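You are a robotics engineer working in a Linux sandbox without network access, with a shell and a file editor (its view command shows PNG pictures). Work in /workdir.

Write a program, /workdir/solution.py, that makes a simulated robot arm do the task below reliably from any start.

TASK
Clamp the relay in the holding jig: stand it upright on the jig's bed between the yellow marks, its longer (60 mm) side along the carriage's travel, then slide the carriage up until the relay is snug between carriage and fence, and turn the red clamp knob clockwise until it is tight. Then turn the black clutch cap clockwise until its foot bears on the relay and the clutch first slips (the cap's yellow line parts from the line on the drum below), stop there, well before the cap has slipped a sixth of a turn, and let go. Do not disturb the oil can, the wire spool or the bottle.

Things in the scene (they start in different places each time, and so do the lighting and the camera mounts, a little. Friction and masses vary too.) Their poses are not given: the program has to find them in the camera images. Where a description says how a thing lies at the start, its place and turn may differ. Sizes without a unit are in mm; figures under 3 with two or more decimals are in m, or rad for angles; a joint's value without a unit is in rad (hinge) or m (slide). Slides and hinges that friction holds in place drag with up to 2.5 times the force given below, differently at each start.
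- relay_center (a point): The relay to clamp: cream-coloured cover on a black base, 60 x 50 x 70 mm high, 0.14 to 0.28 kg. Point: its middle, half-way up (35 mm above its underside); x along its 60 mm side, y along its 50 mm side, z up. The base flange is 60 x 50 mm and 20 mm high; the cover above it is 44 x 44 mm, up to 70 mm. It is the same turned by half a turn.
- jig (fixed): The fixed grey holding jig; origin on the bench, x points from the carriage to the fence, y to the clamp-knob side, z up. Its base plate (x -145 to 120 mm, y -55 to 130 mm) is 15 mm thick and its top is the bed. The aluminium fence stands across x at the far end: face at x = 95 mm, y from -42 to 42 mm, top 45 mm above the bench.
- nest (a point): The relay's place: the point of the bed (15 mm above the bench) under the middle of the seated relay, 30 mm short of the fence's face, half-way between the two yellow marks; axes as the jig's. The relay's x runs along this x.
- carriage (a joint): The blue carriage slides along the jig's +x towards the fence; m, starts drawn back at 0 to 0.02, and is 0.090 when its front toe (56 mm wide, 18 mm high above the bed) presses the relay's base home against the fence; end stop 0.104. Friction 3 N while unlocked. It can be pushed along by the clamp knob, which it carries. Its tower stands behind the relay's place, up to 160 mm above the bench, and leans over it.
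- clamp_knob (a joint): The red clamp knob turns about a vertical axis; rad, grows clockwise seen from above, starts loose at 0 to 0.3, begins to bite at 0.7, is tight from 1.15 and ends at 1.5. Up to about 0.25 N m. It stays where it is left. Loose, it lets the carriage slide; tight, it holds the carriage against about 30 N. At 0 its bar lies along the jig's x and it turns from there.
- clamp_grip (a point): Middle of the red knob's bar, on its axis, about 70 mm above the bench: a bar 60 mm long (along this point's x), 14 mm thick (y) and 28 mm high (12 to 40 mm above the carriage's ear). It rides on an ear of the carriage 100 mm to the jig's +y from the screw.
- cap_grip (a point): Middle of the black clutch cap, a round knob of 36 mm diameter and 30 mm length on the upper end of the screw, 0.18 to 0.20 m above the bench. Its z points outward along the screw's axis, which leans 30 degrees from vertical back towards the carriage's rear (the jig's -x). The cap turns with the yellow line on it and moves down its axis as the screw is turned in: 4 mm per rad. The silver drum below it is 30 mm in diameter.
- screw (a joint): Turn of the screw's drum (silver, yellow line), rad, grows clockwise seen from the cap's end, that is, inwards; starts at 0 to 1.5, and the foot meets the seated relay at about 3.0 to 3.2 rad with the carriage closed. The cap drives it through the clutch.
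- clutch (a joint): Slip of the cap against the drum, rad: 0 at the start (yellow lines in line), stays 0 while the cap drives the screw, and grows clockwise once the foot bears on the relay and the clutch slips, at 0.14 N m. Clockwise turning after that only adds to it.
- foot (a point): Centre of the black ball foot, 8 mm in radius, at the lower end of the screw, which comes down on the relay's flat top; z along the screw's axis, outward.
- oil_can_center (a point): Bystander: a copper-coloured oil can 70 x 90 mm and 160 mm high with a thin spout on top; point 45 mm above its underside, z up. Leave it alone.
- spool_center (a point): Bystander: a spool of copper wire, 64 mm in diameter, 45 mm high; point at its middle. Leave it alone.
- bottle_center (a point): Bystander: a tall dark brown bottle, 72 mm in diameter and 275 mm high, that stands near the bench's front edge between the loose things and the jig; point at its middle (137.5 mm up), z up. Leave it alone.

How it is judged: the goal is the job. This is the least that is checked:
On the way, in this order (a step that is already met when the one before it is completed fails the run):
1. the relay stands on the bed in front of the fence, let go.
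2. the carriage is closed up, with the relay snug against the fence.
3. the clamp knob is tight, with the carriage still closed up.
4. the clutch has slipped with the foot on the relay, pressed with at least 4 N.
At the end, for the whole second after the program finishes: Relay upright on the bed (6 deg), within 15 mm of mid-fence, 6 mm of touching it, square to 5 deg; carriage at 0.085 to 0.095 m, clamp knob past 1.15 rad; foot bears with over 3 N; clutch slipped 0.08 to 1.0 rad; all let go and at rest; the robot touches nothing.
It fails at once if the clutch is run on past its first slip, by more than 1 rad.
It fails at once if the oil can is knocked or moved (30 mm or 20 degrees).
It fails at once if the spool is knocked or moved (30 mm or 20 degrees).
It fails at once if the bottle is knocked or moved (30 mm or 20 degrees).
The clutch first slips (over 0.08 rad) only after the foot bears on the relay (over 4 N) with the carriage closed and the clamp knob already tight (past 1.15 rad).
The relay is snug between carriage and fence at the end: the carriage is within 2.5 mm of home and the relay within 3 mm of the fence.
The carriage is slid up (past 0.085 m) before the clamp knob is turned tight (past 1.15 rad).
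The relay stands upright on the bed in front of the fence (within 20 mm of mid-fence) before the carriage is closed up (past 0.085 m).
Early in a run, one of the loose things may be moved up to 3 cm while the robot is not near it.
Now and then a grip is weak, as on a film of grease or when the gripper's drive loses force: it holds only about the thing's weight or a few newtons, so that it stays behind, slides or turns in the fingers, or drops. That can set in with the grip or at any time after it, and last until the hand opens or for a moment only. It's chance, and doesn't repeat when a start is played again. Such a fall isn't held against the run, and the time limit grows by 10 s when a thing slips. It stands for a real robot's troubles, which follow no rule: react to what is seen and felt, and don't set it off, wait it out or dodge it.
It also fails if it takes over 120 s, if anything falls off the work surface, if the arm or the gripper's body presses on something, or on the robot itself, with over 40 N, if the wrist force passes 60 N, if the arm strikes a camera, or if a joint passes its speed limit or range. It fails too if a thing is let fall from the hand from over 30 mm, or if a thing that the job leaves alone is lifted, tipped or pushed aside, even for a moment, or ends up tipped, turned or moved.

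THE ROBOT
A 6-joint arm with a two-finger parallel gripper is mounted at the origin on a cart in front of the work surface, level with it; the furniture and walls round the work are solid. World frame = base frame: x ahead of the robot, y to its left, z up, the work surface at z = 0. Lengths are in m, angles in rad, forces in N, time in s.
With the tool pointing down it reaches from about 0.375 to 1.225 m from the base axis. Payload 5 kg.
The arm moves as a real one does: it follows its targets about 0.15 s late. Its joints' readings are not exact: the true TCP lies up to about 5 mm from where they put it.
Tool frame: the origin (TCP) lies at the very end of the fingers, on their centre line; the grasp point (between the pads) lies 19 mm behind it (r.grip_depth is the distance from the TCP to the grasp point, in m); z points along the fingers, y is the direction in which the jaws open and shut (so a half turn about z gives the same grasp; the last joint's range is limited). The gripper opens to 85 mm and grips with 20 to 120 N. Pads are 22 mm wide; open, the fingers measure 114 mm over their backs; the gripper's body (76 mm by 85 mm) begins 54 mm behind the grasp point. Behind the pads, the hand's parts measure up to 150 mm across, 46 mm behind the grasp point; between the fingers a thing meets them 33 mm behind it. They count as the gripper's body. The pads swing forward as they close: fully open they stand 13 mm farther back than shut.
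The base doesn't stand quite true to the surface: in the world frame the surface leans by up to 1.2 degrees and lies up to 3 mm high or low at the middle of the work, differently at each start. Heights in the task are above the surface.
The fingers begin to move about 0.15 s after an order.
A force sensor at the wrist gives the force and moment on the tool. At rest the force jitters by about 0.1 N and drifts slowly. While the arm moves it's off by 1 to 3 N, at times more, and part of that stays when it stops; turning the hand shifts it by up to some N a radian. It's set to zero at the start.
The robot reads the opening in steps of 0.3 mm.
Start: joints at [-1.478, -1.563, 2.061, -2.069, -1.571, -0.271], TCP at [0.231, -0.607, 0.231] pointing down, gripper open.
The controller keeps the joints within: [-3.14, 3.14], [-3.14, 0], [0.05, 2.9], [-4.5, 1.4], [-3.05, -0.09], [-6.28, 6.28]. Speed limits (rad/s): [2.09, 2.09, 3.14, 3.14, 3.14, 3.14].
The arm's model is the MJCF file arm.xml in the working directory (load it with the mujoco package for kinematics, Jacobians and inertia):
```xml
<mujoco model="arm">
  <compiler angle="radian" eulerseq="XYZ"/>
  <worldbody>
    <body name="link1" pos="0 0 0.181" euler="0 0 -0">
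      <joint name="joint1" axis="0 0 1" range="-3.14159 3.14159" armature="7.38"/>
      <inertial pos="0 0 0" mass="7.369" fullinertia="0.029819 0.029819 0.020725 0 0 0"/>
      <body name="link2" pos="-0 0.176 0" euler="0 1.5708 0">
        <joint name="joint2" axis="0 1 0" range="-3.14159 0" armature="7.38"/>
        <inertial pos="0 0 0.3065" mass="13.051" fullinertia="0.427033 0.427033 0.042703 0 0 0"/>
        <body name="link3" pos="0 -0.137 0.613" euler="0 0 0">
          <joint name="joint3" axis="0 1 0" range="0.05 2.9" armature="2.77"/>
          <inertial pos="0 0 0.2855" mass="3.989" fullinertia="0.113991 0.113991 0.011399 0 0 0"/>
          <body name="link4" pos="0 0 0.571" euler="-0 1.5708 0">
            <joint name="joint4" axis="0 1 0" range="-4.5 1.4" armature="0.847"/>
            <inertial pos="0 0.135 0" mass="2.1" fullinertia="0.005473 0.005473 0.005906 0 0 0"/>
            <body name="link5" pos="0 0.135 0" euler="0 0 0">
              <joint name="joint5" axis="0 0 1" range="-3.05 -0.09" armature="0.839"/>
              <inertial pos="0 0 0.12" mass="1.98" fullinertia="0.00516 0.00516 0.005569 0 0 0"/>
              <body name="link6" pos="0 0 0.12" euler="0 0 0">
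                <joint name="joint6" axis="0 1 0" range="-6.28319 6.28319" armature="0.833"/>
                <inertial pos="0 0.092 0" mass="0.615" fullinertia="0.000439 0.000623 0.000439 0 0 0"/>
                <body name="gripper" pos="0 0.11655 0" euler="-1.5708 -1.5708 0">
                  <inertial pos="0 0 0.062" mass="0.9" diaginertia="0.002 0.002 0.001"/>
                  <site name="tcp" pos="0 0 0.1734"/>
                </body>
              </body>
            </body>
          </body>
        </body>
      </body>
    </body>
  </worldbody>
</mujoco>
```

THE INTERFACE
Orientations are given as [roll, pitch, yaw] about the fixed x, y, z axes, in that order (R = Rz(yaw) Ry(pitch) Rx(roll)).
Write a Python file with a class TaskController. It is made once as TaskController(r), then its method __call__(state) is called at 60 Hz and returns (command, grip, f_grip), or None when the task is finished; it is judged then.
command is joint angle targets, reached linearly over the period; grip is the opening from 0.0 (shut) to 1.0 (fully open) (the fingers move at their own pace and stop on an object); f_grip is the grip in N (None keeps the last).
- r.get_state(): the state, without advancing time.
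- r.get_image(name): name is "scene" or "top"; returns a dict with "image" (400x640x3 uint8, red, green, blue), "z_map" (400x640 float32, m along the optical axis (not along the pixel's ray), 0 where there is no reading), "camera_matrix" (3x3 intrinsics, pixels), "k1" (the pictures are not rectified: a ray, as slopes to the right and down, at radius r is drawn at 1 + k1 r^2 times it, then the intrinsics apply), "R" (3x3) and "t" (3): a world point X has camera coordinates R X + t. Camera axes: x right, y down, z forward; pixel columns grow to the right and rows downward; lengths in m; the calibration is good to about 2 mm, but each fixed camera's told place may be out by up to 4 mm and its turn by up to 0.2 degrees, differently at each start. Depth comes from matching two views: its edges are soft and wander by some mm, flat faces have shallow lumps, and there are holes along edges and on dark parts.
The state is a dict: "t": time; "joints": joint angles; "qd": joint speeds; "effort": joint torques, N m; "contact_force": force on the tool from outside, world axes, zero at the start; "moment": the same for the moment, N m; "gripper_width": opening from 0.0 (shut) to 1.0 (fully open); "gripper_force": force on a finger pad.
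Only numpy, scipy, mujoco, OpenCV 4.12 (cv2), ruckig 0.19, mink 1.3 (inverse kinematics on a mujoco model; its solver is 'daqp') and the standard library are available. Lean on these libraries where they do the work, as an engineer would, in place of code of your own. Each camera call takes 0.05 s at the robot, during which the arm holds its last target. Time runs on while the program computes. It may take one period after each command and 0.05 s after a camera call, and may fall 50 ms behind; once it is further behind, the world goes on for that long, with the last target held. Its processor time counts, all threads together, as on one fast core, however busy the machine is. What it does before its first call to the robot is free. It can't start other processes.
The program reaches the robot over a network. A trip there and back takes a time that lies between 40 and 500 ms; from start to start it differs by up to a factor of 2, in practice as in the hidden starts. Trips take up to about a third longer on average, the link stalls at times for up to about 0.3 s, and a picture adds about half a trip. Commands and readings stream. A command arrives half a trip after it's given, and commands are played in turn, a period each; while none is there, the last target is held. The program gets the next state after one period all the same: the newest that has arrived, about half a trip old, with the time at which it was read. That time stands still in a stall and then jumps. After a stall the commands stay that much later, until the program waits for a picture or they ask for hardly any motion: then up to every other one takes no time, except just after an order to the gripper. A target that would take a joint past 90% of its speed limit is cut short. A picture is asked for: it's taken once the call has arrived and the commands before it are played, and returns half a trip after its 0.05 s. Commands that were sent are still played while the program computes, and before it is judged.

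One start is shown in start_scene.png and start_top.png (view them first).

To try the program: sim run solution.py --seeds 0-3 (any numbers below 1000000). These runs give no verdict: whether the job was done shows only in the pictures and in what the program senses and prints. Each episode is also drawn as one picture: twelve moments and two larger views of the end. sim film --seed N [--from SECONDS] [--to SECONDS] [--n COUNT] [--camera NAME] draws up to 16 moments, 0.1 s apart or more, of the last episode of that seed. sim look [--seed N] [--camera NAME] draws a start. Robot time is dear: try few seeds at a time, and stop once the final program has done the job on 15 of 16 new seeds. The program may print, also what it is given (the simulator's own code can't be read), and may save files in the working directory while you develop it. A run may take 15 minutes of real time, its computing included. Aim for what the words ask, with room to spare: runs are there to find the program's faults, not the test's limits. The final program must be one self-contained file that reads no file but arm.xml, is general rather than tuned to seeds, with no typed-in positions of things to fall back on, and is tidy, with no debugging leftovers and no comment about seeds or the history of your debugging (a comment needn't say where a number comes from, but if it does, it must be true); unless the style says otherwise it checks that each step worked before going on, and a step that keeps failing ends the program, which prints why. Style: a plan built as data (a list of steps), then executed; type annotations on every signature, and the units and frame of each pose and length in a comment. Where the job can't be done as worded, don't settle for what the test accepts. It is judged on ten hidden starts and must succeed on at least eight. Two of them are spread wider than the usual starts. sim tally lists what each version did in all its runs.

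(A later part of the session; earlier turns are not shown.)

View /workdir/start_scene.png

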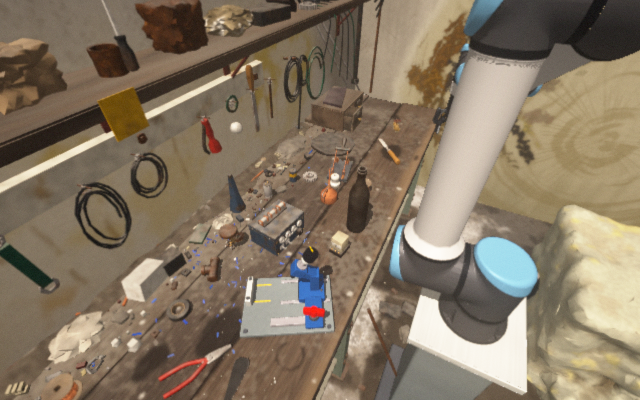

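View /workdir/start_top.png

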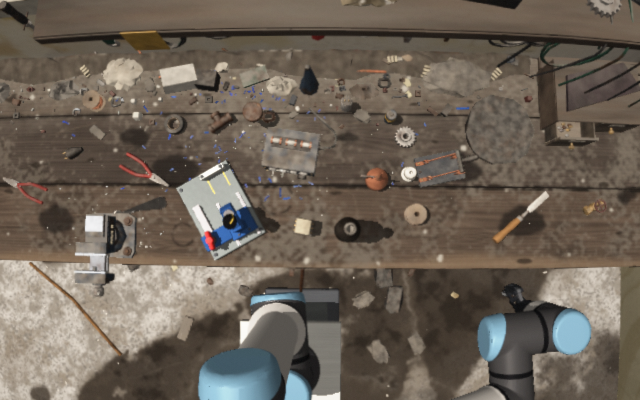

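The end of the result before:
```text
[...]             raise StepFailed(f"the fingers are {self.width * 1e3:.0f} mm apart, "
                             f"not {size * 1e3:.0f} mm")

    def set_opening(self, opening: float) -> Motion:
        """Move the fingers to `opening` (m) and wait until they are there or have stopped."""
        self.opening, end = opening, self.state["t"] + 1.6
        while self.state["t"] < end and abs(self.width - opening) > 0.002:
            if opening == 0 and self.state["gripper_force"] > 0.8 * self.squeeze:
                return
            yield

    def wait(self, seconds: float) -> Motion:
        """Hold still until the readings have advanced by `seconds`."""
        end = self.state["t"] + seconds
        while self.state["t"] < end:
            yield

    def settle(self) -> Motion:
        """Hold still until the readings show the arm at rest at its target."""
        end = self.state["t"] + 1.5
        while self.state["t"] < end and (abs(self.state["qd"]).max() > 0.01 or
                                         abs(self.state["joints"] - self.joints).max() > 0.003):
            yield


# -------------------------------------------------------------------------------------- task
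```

```bash
cd /workdir && ls && cat p1.py
```

```bash
cd /workdir && cat p2.py
```

```bash
cd /workdir && cat p3.py
```

```text
a.png
arm.xml
b.png
cap.py
common.py
data
dev.py
dev_a.py
dev_b.py
exp.py
inj_a.py
inj_b.py
inject.py
mock.py
o0.txt
o1.txt
o2.txt
o3.txt
old
p1.py
p2.py
p3.py
pics
pl.py
solution.py
start_scene.png
start_top.png
t1.py
t2.py
t3.py
t4.py
t5.py
tail.py
v.py
"""Clamp the relay in the holding jig.

Units: metres, radians, newtons, seconds.
Frames: "world" is the robot's base. "jig" has its origin on the bench, x from the carriage to
the fence, y towards the clamp knob and z along the bench's normal. Everything is in the jig
frame unless its comment says otherwise.
"""
from __future__ import annotations

from collections import deque
from dataclasses import dataclass, replace
from itertools import product
from typing import Any, Callable, Generator

import cv2
import mink
import mujoco
import numpy as np
import ruckig
from scipy.ndimage import map_coordinates
from scipy.optimize import least_squares
from scipy.spatial import cKDTree
from scipy.spatial.transform import Rotation
from scipy.special import expit

Array = np.ndarray
Motion = Generator[None, None, Any]  # yields once per control period

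UP = np.array([0.0, 0.0, 1.0])
LEAST_REACH, WORK_REACH = 0.375, 0.85  # m from the base's axis, the part of the bench in use

# The jig (m, jig frame).
BED = 0.015
PLATE_MIDDLE = np.array([-0.0125, 0.0375, BED])
PLATE_HALF = np.array([0.1325, 0.0925])
NEST = np.array([0.065, 0.0, BED])
KNOB_Y, KNOB_Z = 0.100, 0.070
KNOB_LENGTH = 0.060
KNOB_X_OPEN, KNOB_X_HOME = -0.100, -0.010  # knob's axis with the carriage at 0 and at 0.090
SCREW_AXIS = np.array([-0.5, 0.0, np.sqrt(0.75)])  # unit vector, outward
SCREW_LEAD = 0.004  # m/rad
CAP_RADIUS, CAP_HALF_LENGTH = 0.018, 0.015
CAP_AT_ZERO = np.array([0.003, 0.0, 0.195])  # cap's middle at screw angle 0, x from the knob
FOOT_MEETS = 3.1  # rad of screw

# The relay (m, relay frame: origin in the middle of its underside).
RELAY_HEIGHT, FLANGE_HEIGHT, COVER_HALF = 0.070, 0.020, 0.022
FLANGE_HALF = np.array([0.030, 0.025])
LYING_AXIS = 0.025  # m, height of the cover's axis when the relay lies on its side
DEPTH_SAG = 0.004  # m by which the top camera's depth lowers so small a top


class StepFailed(Exception):
    """A step did not have its effect; the message says why."""


def rot_z(angle: float) -> Array:
    """Rotation matrix about z by `angle` (rad)."""
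    c, s = np.cos(angle), np.sin(angle)
    return np.array([[c, -s, 0.0], [s, c, 0.0], [0.0, 0.0, 1.0]])


def nearest(angle: float, reference: float, period: float = np.pi) -> float:
    """The angle equal to `angle` modulo `period` that is nearest to `reference` (all rad)."""
    return angle - period * round((angle - reference) / period)


def box_corners(half: Array) -> Array:
    """Corners (m) of a box about the origin with the given half sizes (m)."""
    return np.array(list(product((-1, 1), repeat=3))) * half


# ------------------------------------------------------------------------------------ vision

@dataclass(frozen=True)
class Frame:
    """A rigid transform: parent coordinates = rotation @ own coordinates + origin (m)."""
    rotation: Array
    origin: Array

    def to_parent(self, points: Array) -> Array:
        return points @ self.rotation.T + self.origin

    def from_parent(self, points: Array) -> Array:
        return (points - self.origin) @ self.rotation

    def then(self, child: Frame) -> Frame:
        return Frame(self.rotation @ child.rotation, self.to_parent(child.origin))


@dataclass(frozen=True)
class View:
    """One picture. Its methods take and give points (m) in the frame `scene`."""
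    rgb: Array
    depth: Array  # m along the optical axis
    intrinsics: Array  # pixels
    k1: float
    scene: Frame  # its parent is the camera frame

    @staticmethod
    def of(shot: dict[str, Any]) -> View:
        """The view, in the world frame, of what `get_image` returned."""
        return View(shot["image"].astype(np.float32), shot["z_map"], shot["camera_matrix"],
                    shot["k1"], Frame(shot["R"], shot["t"]))

    def within(self, frame: Frame) -> View:
        return replace(self, scene=self.scene.then(frame))

    @property
    def eye(self) -> Array:
        return self.scene.from_parent(np.zeros(3))

    def project(self, points: Array) -> Array:
        """Pixel (column, row) of each point."""
        cam = self.scene.to_parent(points)
        slope = cam[..., :2] / cam[..., 2:]
        slope = slope * (1 + self.k1 * (slope ** 2).sum(-1, keepdims=True))
        return slope * np.diag(self.intrinsics)[:2] + self.intrinsics[:2, 2]

    def lift(self, pixels: Array, depth: Array | float) -> Array:
        """The points at pixels (column, row) and depth (m along the optical axis)."""
        drawn = (pixels - self.intrinsics[:2, 2]) / np.diag(self.intrinsics)[:2]
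        drawn_r2, scale = (drawn ** 2).sum(-1, keepdims=True), 1.0
        for _ in range(6):
            scale = 1 + self.k1 * drawn_r2 / scale ** 2
        rays = np.concatenate([drawn / scale, np.ones_like(scale)], -1)
        return self.scene.from_parent(rays * np.asarray(depth)[..., None])

    def on_level(self, pixel: Array, height: float) -> Array:
        """Where the ray through a pixel meets the level z = `height` (m)."""
        ray = self.lift(pixel, 1.0) - self.eye
        return self.eye + ray * (height - self.eye[2]) / ray[2]

    def cloud(self, mask: Array | bool = True) -> Array:
        """The points of the masked pixels that have a depth."""
        rows, cols = np.nonzero((self.depth > 0) & mask)
        return self.lift(np.c_[cols, rows], self.depth[rows, cols])

    def sample(self, channel: Array, points: Array) -> Array:
        """Value of a one-channel picture at each point."""
        pixels = self.project(points)
        return map_coordinates(channel, [pixels[..., 1], pixels[..., 0]], order=1)

    def patch(self, point: Array, radius: int) -> tuple[Array, Array]:
        """Pixels (column, row) within `radius` pixels of a point, and their colours."""
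        col, row = np.round(self.project(point)).astype(int)
        rows, cols = np.mgrid[row - radius:row + radius + 1, col - radius:col + radius + 1]
        rows = rows.clip(0, self.depth.shape[0] - 1).ravel()
        cols = cols.clip(0, self.depth.shape[1] - 1).ravel()
        return np.c_[cols, rows], self.rgb[rows, cols]

    def silhouette(self, corners: Array, pixels: Array) -> Array:
        """How much (0 to 1) of each pixel the convex hull of `corners` covers."""
        outline = self.project(corners)
        outline = outline[cv2.convexHull(outline.astype(np.float32), returnPoints=False)[:, 0]]
        edges = np.roll(outline, -1, 0) - outline
        normals = np.c_[edges[:, 1], -edges[:, 0]] / np.linalg.norm(edges, axis=1)[:, None]
        outside = pixels @ normals.T - (outline * normals).sum(1)
        return expit(-outside.max(1) / 0.35)


def redness(rgb: Array) -> Array:
    other = rgb[..., 1:].max(-1)
    return np.clip((rgb[..., 0] - other) / (rgb[..., 0] + other + 20) / 0.45, 0, 1)


def yellowness(rgb: Array) -> Array:
    """Grey levels by which both red and green exceed blue."""
    return np.minimum(rgb[..., 0], rgb[..., 1]) - rgb[..., 2]


def blobs(mask: Array, least: int) -> list[Array]:
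    """Masks of the connected regions with at least `least` pixels."""
    count, labels, stats, _ = cv2.connectedComponentsWithStats(mask.astype(np.uint8))
    return [labels == i for i in range(1, count) if stats[i, cv2.CC_STAT_AREA] >= least]


def fit_bench(view: View) -> Array:
    """Coefficients (a, b, c) of the bench's plane z = a x + b y + c (m, world frame)."""
    points = view.cloud()[::3]
    points = points[(points[:, 0] > LEAST_REACH) & (np.hypot(*points[:, :2].T) < WORK_REACH)]
    terms, plane = np.c_[points[:, :2], np.ones(len(points))], np.zeros(3)
    for band in (0.03, 0.015, 0.01, 0.008, 0.007, 0.007, 0.007):
        near = abs(terms @ plane - points[:, 2]) < band
        plane = np.linalg.lstsq(terms[near], points[near, 2], rcond=None)[0]
    return plane


def rectangle_rim(half: Array, count: int) -> tuple[Array, Array]:
    """`count` points (m) on each side of a level rectangle, and their outward normals."""
    normals = np.repeat([[1.0, 0, 0], [0, 1, 0], [-1, 0, 0], [0, -1, 0]], count, 0)
    along = np.cross(UP, normals) * np.tile(np.linspace(-0.8, 0.8, count), 4)[:, None]
    return (normals + along) * np.append(half, 0), normals


def rim_contrast(view: View, channel: Array, half: Array, middles: Array, yaw: float) -> Array:
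    """How much brighter (0 to 1) a level rectangle is than its surroundings, for each middle."""
    rim, normals = (part @ rot_z(yaw).T for part in rectangle_rim(half, 12))
    rim = rim + middles[..., None, :]
    step = view.sample(channel, rim - 0.004 * normals) - view.sample(channel, rim + 0.004 * normals)
    return np.clip(step / 50, 0, 1).mean(-1)


def fit_rectangle(view: View, channel: Array, half: Array, middle: Array,
                  yaw: float) -> tuple[Array, float, float]:
    """Snap a bright level rectangle to its edges: middle (m), yaw (rad), share of rim matched."""
    rim, normals = rectangle_rim(half, 30)
    offsets = np.linspace(-0.008, 0.008, 33)
    terms = np.c_[normals[:, :2], np.cross(rim, normals)[:, 2]]
    for _ in range(4):
        probes = (rim[:, None] + normals[:, None] * offsets[:, None]) @ rot_z(yaw).T + middle
        profile = view.sample(channel, probes)
        fall = profile[:, :-4] - profile[:, 4:]
        weight = np.maximum(fall - 0.5 * fall.max(1, keepdims=True), 0) + 1e-9
        edge = weight @ offsets[2:-2] / weight.sum(1)
        seen = fall.max(1) > 12
        fit = least_squares(lambda x: (terms @ x - edge) * seen, np.zeros(3), loss="cauchy",
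                            f_scale=0.001)
        middle, yaw = middle + rot_z(yaw)[:, :2] @ fit.x[:2], yaw + fit.x[2]
    return middle, yaw, float(np.mean(seen & (abs(fit.fun) < 0.002)))


def search_plate(view: View) -> tuple[Array, float]:
    """Rough middle (m) and yaw (rad) of the jig's plate in a view levelled with the bench."""
    blue = view.rgb[..., 2].copy()
    beside_blue = cv2.dilate((blue > 1.6 * view.rgb[..., 0] + 20).astype(np.uint8), np.ones((9, 9)))
    knob_to_middle = PLATE_MIDDLE - [[x, KNOB_Y, KNOB_Z]
                                     for x in KNOB_X_OPEN + np.arange(-0.004, 0.04, 0.004)]
    best, found = 0.6, None
    for blob in blobs((redness(view.rgb) > 0.8) & (view.rgb[..., 0] > 90), 40):
        if not beside_blue[blob].any():
            continue
        knob = view.on_level(np.argwhere(blob).mean(0)[::-1], KNOB_Z)
        for yaw in np.arange(-np.pi, np.pi, 0.02):
            middles = knob + knob_to_middle @ rot_z(yaw).T
            scores = rim_contrast(view, blue, PLATE_HALF, middles, yaw)
            if scores.max() > best:
                best, found = scores.max(), (middles[scores.argmax()], yaw)
    if found is None:
        raise StepFailed("the jig is not in sight")
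    return found


def marks_offset(view: View) -> float:
    """y (m) at which a view shows the middle between the bed's two yellow marks."""
    grid = NEST + np.stack(np.meshgrid(np.linspace(-0.02, 0.02, 21),
                                       np.linspace(-0.04, 0.04, 161), 0.0), -1)[:, :, 0]
    profile = view.sample(yellowness(view.rgb), grid).mean(1)
    middles = []
    for side in (slice(0, 80), slice(81, None)):
        level = profile[side] - np.median(profile[side])
        weight = np.maximum(level - 0.3 * level.max(), 0) + 1e-9
        middles.append(np.average(grid[side, 0, 1], weights=weight))
    return float(np.mean(middles))


def locate_jig(views: dict[str, View]) -> dict[str, Frame]:
    """The jig's frame in the world as each camera has it; they share the rotation."""
    planes = {name: fit_bench(view) for name, view in views.items()}
    slope = np.mean(list(planes.values()), 0)[:2]
    level = Rotation.align_vectors([np.append(-slope, 1)], [UP])[0].as_matrix()
    top = views["top"].within(Frame(level, planes["top"][2] * UP))
    rough, yaw = search_plate(top)
    rough, yaw, _ = fit_rectangle(top, top.rgb[..., 2], PLATE_HALF, rough, yaw)
    rough, rotation = level @ rough, level @ rot_z(yaw)
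    frames = {}
    for name, view in views.items():
        height = planes[name] @ np.append(rough[:2], 1)
        frame = Frame(rotation, np.append(rough[:2], height) - rotation[:, :2] @ PLATE_MIDDLE[:2])
        view, blue = view.within(frame), view.rgb[..., 2]
        tries = PLATE_MIDDLE + list(product(*2 * [np.linspace(-0.018, 0.018, 13)], [0]))
        middle = tries[rim_contrast(view, blue, PLATE_HALF, tries, 0.0).argmax()]
        middle, _, matched = fit_rectangle(view, blue, PLATE_HALF, middle, 0.0)
        if matched < 0.4:
            raise StepFailed(f"the jig's outline is unclear in the {name} picture")
        shift = middle - PLATE_MIDDLE
        shift[1] += np.clip(marks_offset(view.within(Frame(np.eye(3), shift))), -0.004, 0.004)
        frames[name] = Frame(rotation, frame.to_parent(shift))
    return frames


@dataclass(frozen=True)
class Knob:
    x: float  # m, its axis
    angle: float  # rad, clockwise from the jig's x


def locate_knob(views: list[View]) -> Knob:
    """Fit the red bar's outline in those views that show the whole of it."""
    bar = box_corners(np.array([0.0284, 0.0053, 0.0124]))  # as far as it shows fully red
    hub = np.array([[0.010 * np.cos(a), 0.010 * np.sin(a), z]
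                    for a in np.arange(12) * np.pi / 6 for z in (-0.0125, 0.0125)])
    found = []
    for view in views:
        pixels, rgb = view.patch(np.array([(KNOB_X_OPEN + KNOB_X_HOME) / 2, KNOB_Y, KNOB_Z]), 32)
        red = redness(rgb)
        if (red > 0.8).sum() < 40:
            continue
        middle = np.median(pixels[red > 0.8], 0)
        near = np.linalg.norm(pixels - middle, axis=1) < 16
        pixels, red = pixels[near], red[near]

        def misfit(x: Array) -> Array:
            centre = np.append(x[:2], KNOB_Z)
            return np.maximum(view.silhouette(bar @ rot_z(x[2]) + centre, pixels),
                              view.silhouette(hub + centre, pixels)) - red

        starts = [np.append(view.on_level(middle, KNOB_Z)[:2], a) for a in (0.15, 0.7, 1.3)]
        start = min(starts, key=lambda x: np.square(misfit(x)).sum())
        fit = least_squares(misfit, start, x_scale=[0.003, 0.003, 0.1], max_nfev=15)
        whole = (fit.fun > 0.6).sum() < 0.08 * (red > 0.5).sum()
        if whole and abs(fit.x[1] - KNOB_Y) < 0.005:
            found.append(fit.x)
    if not found:
        raise StepFailed("the clamp knob is not in sight")
    x, _, angle = np.mean(found, 0)
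    return Knob(x, angle)


def locate_ear(view: View) -> tuple[float, float]:
    """x and width (m) of the blue ear's outer end, which shows even when the knob is gripped."""
    xs = np.arange(KNOB_X_OPEN - 0.04, KNOB_X_HOME + 0.04, 0.0005)
    grid = np.stack(np.meshgrid(xs, KNOB_Y + np.array([0.019, 0.021, 0.023]), 0.037), -1)[:, :, 0]
    red, blue = (view.sample(view.rgb[..., i], grid).mean(0) for i in (0, 2))
    inside = np.clip(((blue - red) / (blue + red + 10) - 0.12) / 0.15, 0, 1) + 1e-9
    return float(np.average(xs, weights=inside)), float(inside.sum() * 0.0005)


def cap_middle(knob_x: float, angle: float) -> Array:
    """Middle of the cap (m) for the knob's x (m) and the cap's turn (rad)."""
    return CAP_AT_ZERO + [knob_x, 0, 0] - SCREW_LEAD * min(angle, FOOT_MEETS) * SCREW_AXIS


def locate_cap_line(views: list[View], knob_x: float) -> float:
    """Turn of the cap (rad, clockwise, screw plus slip) from the yellow line on it."""
    uphill = np.cross([0, 1, 0], SCREW_AXIS)
    face = np.array(list(product((0.001, CAP_RADIUS), (-0.0028, 0.0028), [CAP_HALF_LENGTH])))
    flank = np.array(list(product([CAP_RADIUS], (-0.003, 0.003), (-0.010, CAP_HALF_LENGTH))))
    found = []
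    for view in views:
        pixels, rgb = view.patch(cap_middle(knob_x, 2.0) + CAP_HALF_LENGTH * SCREW_AXIS, 11)
        yellow = np.maximum(yellowness(rgb) - 0.2 * rgb[:, 0], 0)
        lit = np.sort(yellow)[-8]  # the line's level, whether it is in light or partly in shade
        if lit < 10:
            continue
        yellow = np.minimum(yellow / (1.1 * lit), 1)

        def misfit(x: Array) -> Array:
            axes = np.c_[uphill, [0, 1, 0], SCREW_AXIS] @ rot_z(-x[0])
            middle = cap_middle(knob_x, x[0]) + np.append(x[1:], 0)
            drawn = view.silhouette(face @ axes.T + middle, pixels)
            if axes[:, 0] @ (view.eye - middle) > 0:
                drawn = np.maximum(drawn, 0.5 * view.silhouette(flank @ axes.T + middle, pixels))
            return np.append(drawn - yellow, x[1:] / 0.004)

        start = min((np.array([a, 0, 0]) for a in np.arange(-0.4, 5.5, 0.15)),
                    key=lambda x: np.square(misfit(x)).sum())
        fit = least_squares(misfit, start, x_scale=[0.1, 0.002, 0.002], max_nfev=15)
        DBG.append((fit.x, 2 * fit.cost / np.square(yellow).sum()))  #DEV
        if 2 * fit.cost < 0.4 * np.square(yellow).sum():
            found.append(fit.x[0])
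    if not found:
        raise StepFailed("the cap's yellow line is not in sight")
    return float(np.mean(found))


@dataclass(frozen=True)
class Relay:
    base: Array  # m, the point of its support under its middle
    yaw: float  # rad: upright, of its long side modulo half a turn; lying, from flange to top
    lying: bool = False


def terminal_score(view: View, relay: Relay) -> float:
    """How clearly (log contrast) a row of three brass terminals shows on the ledge at either end."""
    brass = np.log(np.maximum(2 * view.rgb[..., 0] - view.rgb[..., 2], 0) + 20)
    scores = []
    for end, slide in product((-0.027, -0.025, 0.025, 0.027), (-0.0015, 0.0, 0.0015)):
        row = np.linspace([end, slide - 0.015, 0.023], [end, slide + 0.015, 0.023], 5)
        steps = np.diff(view.sample(brass, row @ rot_z(relay.yaw).T + relay.base)) * [-1, 1, -1, 1]
        scores.append(np.sort(steps)[:3].mean())
    return max(scores)


def cream_spots(view: View, base: Array) -> list[Array]:
    """Middles (m) of the raised cream patches in reach of the robot's `base` (m), best first."""
    smooth = cv2.blur(view.rgb, (7, 7))
    red, green = smooth[..., 0], smooth[..., 1]
    cream = (green > 0.9 * red) & (yellowness(smooth) > 0.04 * green) & (view.depth > 0)
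    score = cream * np.minimum(yellowness(smooth), 0.15 * green) * green / cv2.blur(green, (31, 31))
    rows, cols = np.nonzero((score > 0) & (score == cv2.dilate(score, np.ones((7, 7)))))
    spots = []
    for i in np.argsort(-score[rows, cols])[:150]:
        spot = view.lift(np.array([cols[i], rows[i]]), view.depth[rows[i], cols[i]])
        if 0.03 < spot[2] < 0.2 and np.linalg.norm((spot - base)[:2]) < WORK_REACH:
            spots.append(spot)
    return spots


def fit_square(view: View, spot: Array, half_side: float) -> tuple[Array, float, float]:
    """Fit a level square near a spot (m): middle (m), yaw (rad), share of its rim matched.

    Brightness shows it on the dark bench even in part shade; on the bright bed it takes colour.
    """
    rgb, half = view.patch(spot, 2)[1].mean(0), np.full(2, half_side)
    brightness = 100 * np.log(view.rgb[..., 1] + 10)
    likeness = -np.hypot(view.rgb[..., 1] - rgb[1], 2 * (yellowness(view.rgb) - yellowness(rgb)))
    tries = spot + list(product(*2 * [np.linspace(-0.018, 0.018, 11)], [0]))
    yaws, fits = np.arange(0, np.pi / 2, 0.13), []
    for channel in (brightness, likeness):
        scores = np.array([rim_contrast(view, channel, half, tries, yaw) for yaw in yaws])
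        yaw, middle = np.unravel_index(scores.argmax(), scores.shape)
        fits.append(fit_rectangle(view, channel, half, tries[middle], yaws[yaw]))
    return max(fits, key=lambda fit: fit[2])


def level_near(view: View, point: Array, radius: int) -> float:
    """Height (m) of the surface seen within `radius` pixels of a point."""
    pixels = view.patch(point, radius)[0]
    depth = view.depth[pixels[:, 1], pixels[:, 0]]
    return float(np.median(view.lift(pixels, depth)[depth > 0, 2])) if depth.any() else 0.0


def fit_cover(view: View, spot: Array, half: float, height: float) -> tuple[Array, float] | None:
    """Middle (m) and yaw (rad) of a square face of the cover with half side `half` (m) that is
    `height` (m) above its support, if there is one near a spot (m)."""
    middle, _, matched = fit_square(view, spot, half)
    if matched < 0.45:
        return None
    floor = level_near(view, middle, 3) + DEPTH_SAG - height
    usual = BED if (abs(middle - PLATE_MIDDLE)[:2] < PLATE_HALF).all() else 0.0
    if not -0.012 < floor - usual < 0.13:
        return None
    if floor < usual + 0.012:
        floor = usual
    middle = view.on_level(view.project(middle), floor + height)
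    middle, yaw, matched = fit_square(view, middle, half)
    DBG.append((middle, yaw, matched, level_near(view, middle, 3)))  #DEV
    return (middle, yaw) if matched > 0.55 else None


def fit_upright(view: View, spot: Array) -> Relay | None:
    """An upright relay near a spot (m); its terminals tell the long side from the short."""
    if (top := fit_cover(view, spot, COVER_HALF, RELAY_HEIGHT)) is None:
        return None
    turns = [Relay(top[0] - RELAY_HEIGHT * UP, top[1] + quarter) for quarter in (0, np.pi / 2)]
    scores = [terminal_score(view, relay) for relay in turns]
    DBG.append(scores)  #DEV
    return turns[int(np.argmax(scores))] if max(scores) > max(min(scores), 0) + 0.08 else None


def fit_lying(view: View, spot: Array) -> Relay | None:
    """A relay on its side near a spot (m); the flange is a dark, raised end of the cover."""
    height = LYING_AXIS + COVER_HALF
    if (side := fit_cover(view, spot, 0.0235, height)) is None:
        return None
    middle, yaws = side[0], side[1] + np.arange(4) * np.pi / 2
    ends = middle - 0.035 * np.c_[np.cos(yaws), np.sin(yaws), np.zeros(4)]
    levels = np.array([level_near(view, end, 2) for end in ends])
    darkness = 1 - view.sample(view.rgb[..., 1], ends) / view.patch(middle, 2)[1][:, 1].mean()
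    end = np.argmax(levels + 0.03 * darkness)
    DBG.append((levels, darkness))  #DEV
    if levels[end] < middle[2] - 0.025 or darkness[end] < 0.4:
        return None
    return Relay(middle - rot_z(yaws[end]) @ [FLANGE_HEIGHT / 2, 0, height], yaws[end], True)


def locate_relay(view: View, base: Array, near: Array | None) -> Relay | None:
    """Find the relay from above, upright or on its side; `base` (m) is the robot's and `near` (m)
    is about where the relay was last, if that is known."""
    spots = [spot for spot in cream_spots(view, base)
             if near is None or np.linalg.norm((spot - near)[:2]) < 0.25][:8]
    found = (fit(view, spot) for fit in (fit_upright, fit_lying) for spot in spots)
    return next(filter(None, found), None)


def flange_y(view: View, x: float) -> float:
    """y (m) of a relay standing on the bed at about `x` (m), from its black flange's +y edge."""
    ys = np.linspace(0.005, 0.050, 91)
    grid = np.stack(np.meshgrid(x + np.linspace(-0.015, 0.015, 15), ys, BED), -1)[:, :, 0]
    profile = view.sample(view.rgb[..., 1], grid).mean(1)  # in green the marks match the bed
    last_dark = np.nonzero(profile < profile.min() + 15)[0][-1]
    rise = np.maximum.accumulate(profile[last_dark:last_dark + 16])
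    edge = np.interp((profile.min() + rise[-1]) / 2, rise, ys[last_dark:last_dark + 16])
    return float(edge - FLANGE_HALF[1] + 0.001)  # blur pulls the edge into the dark side
DBG = []  #DEV
```

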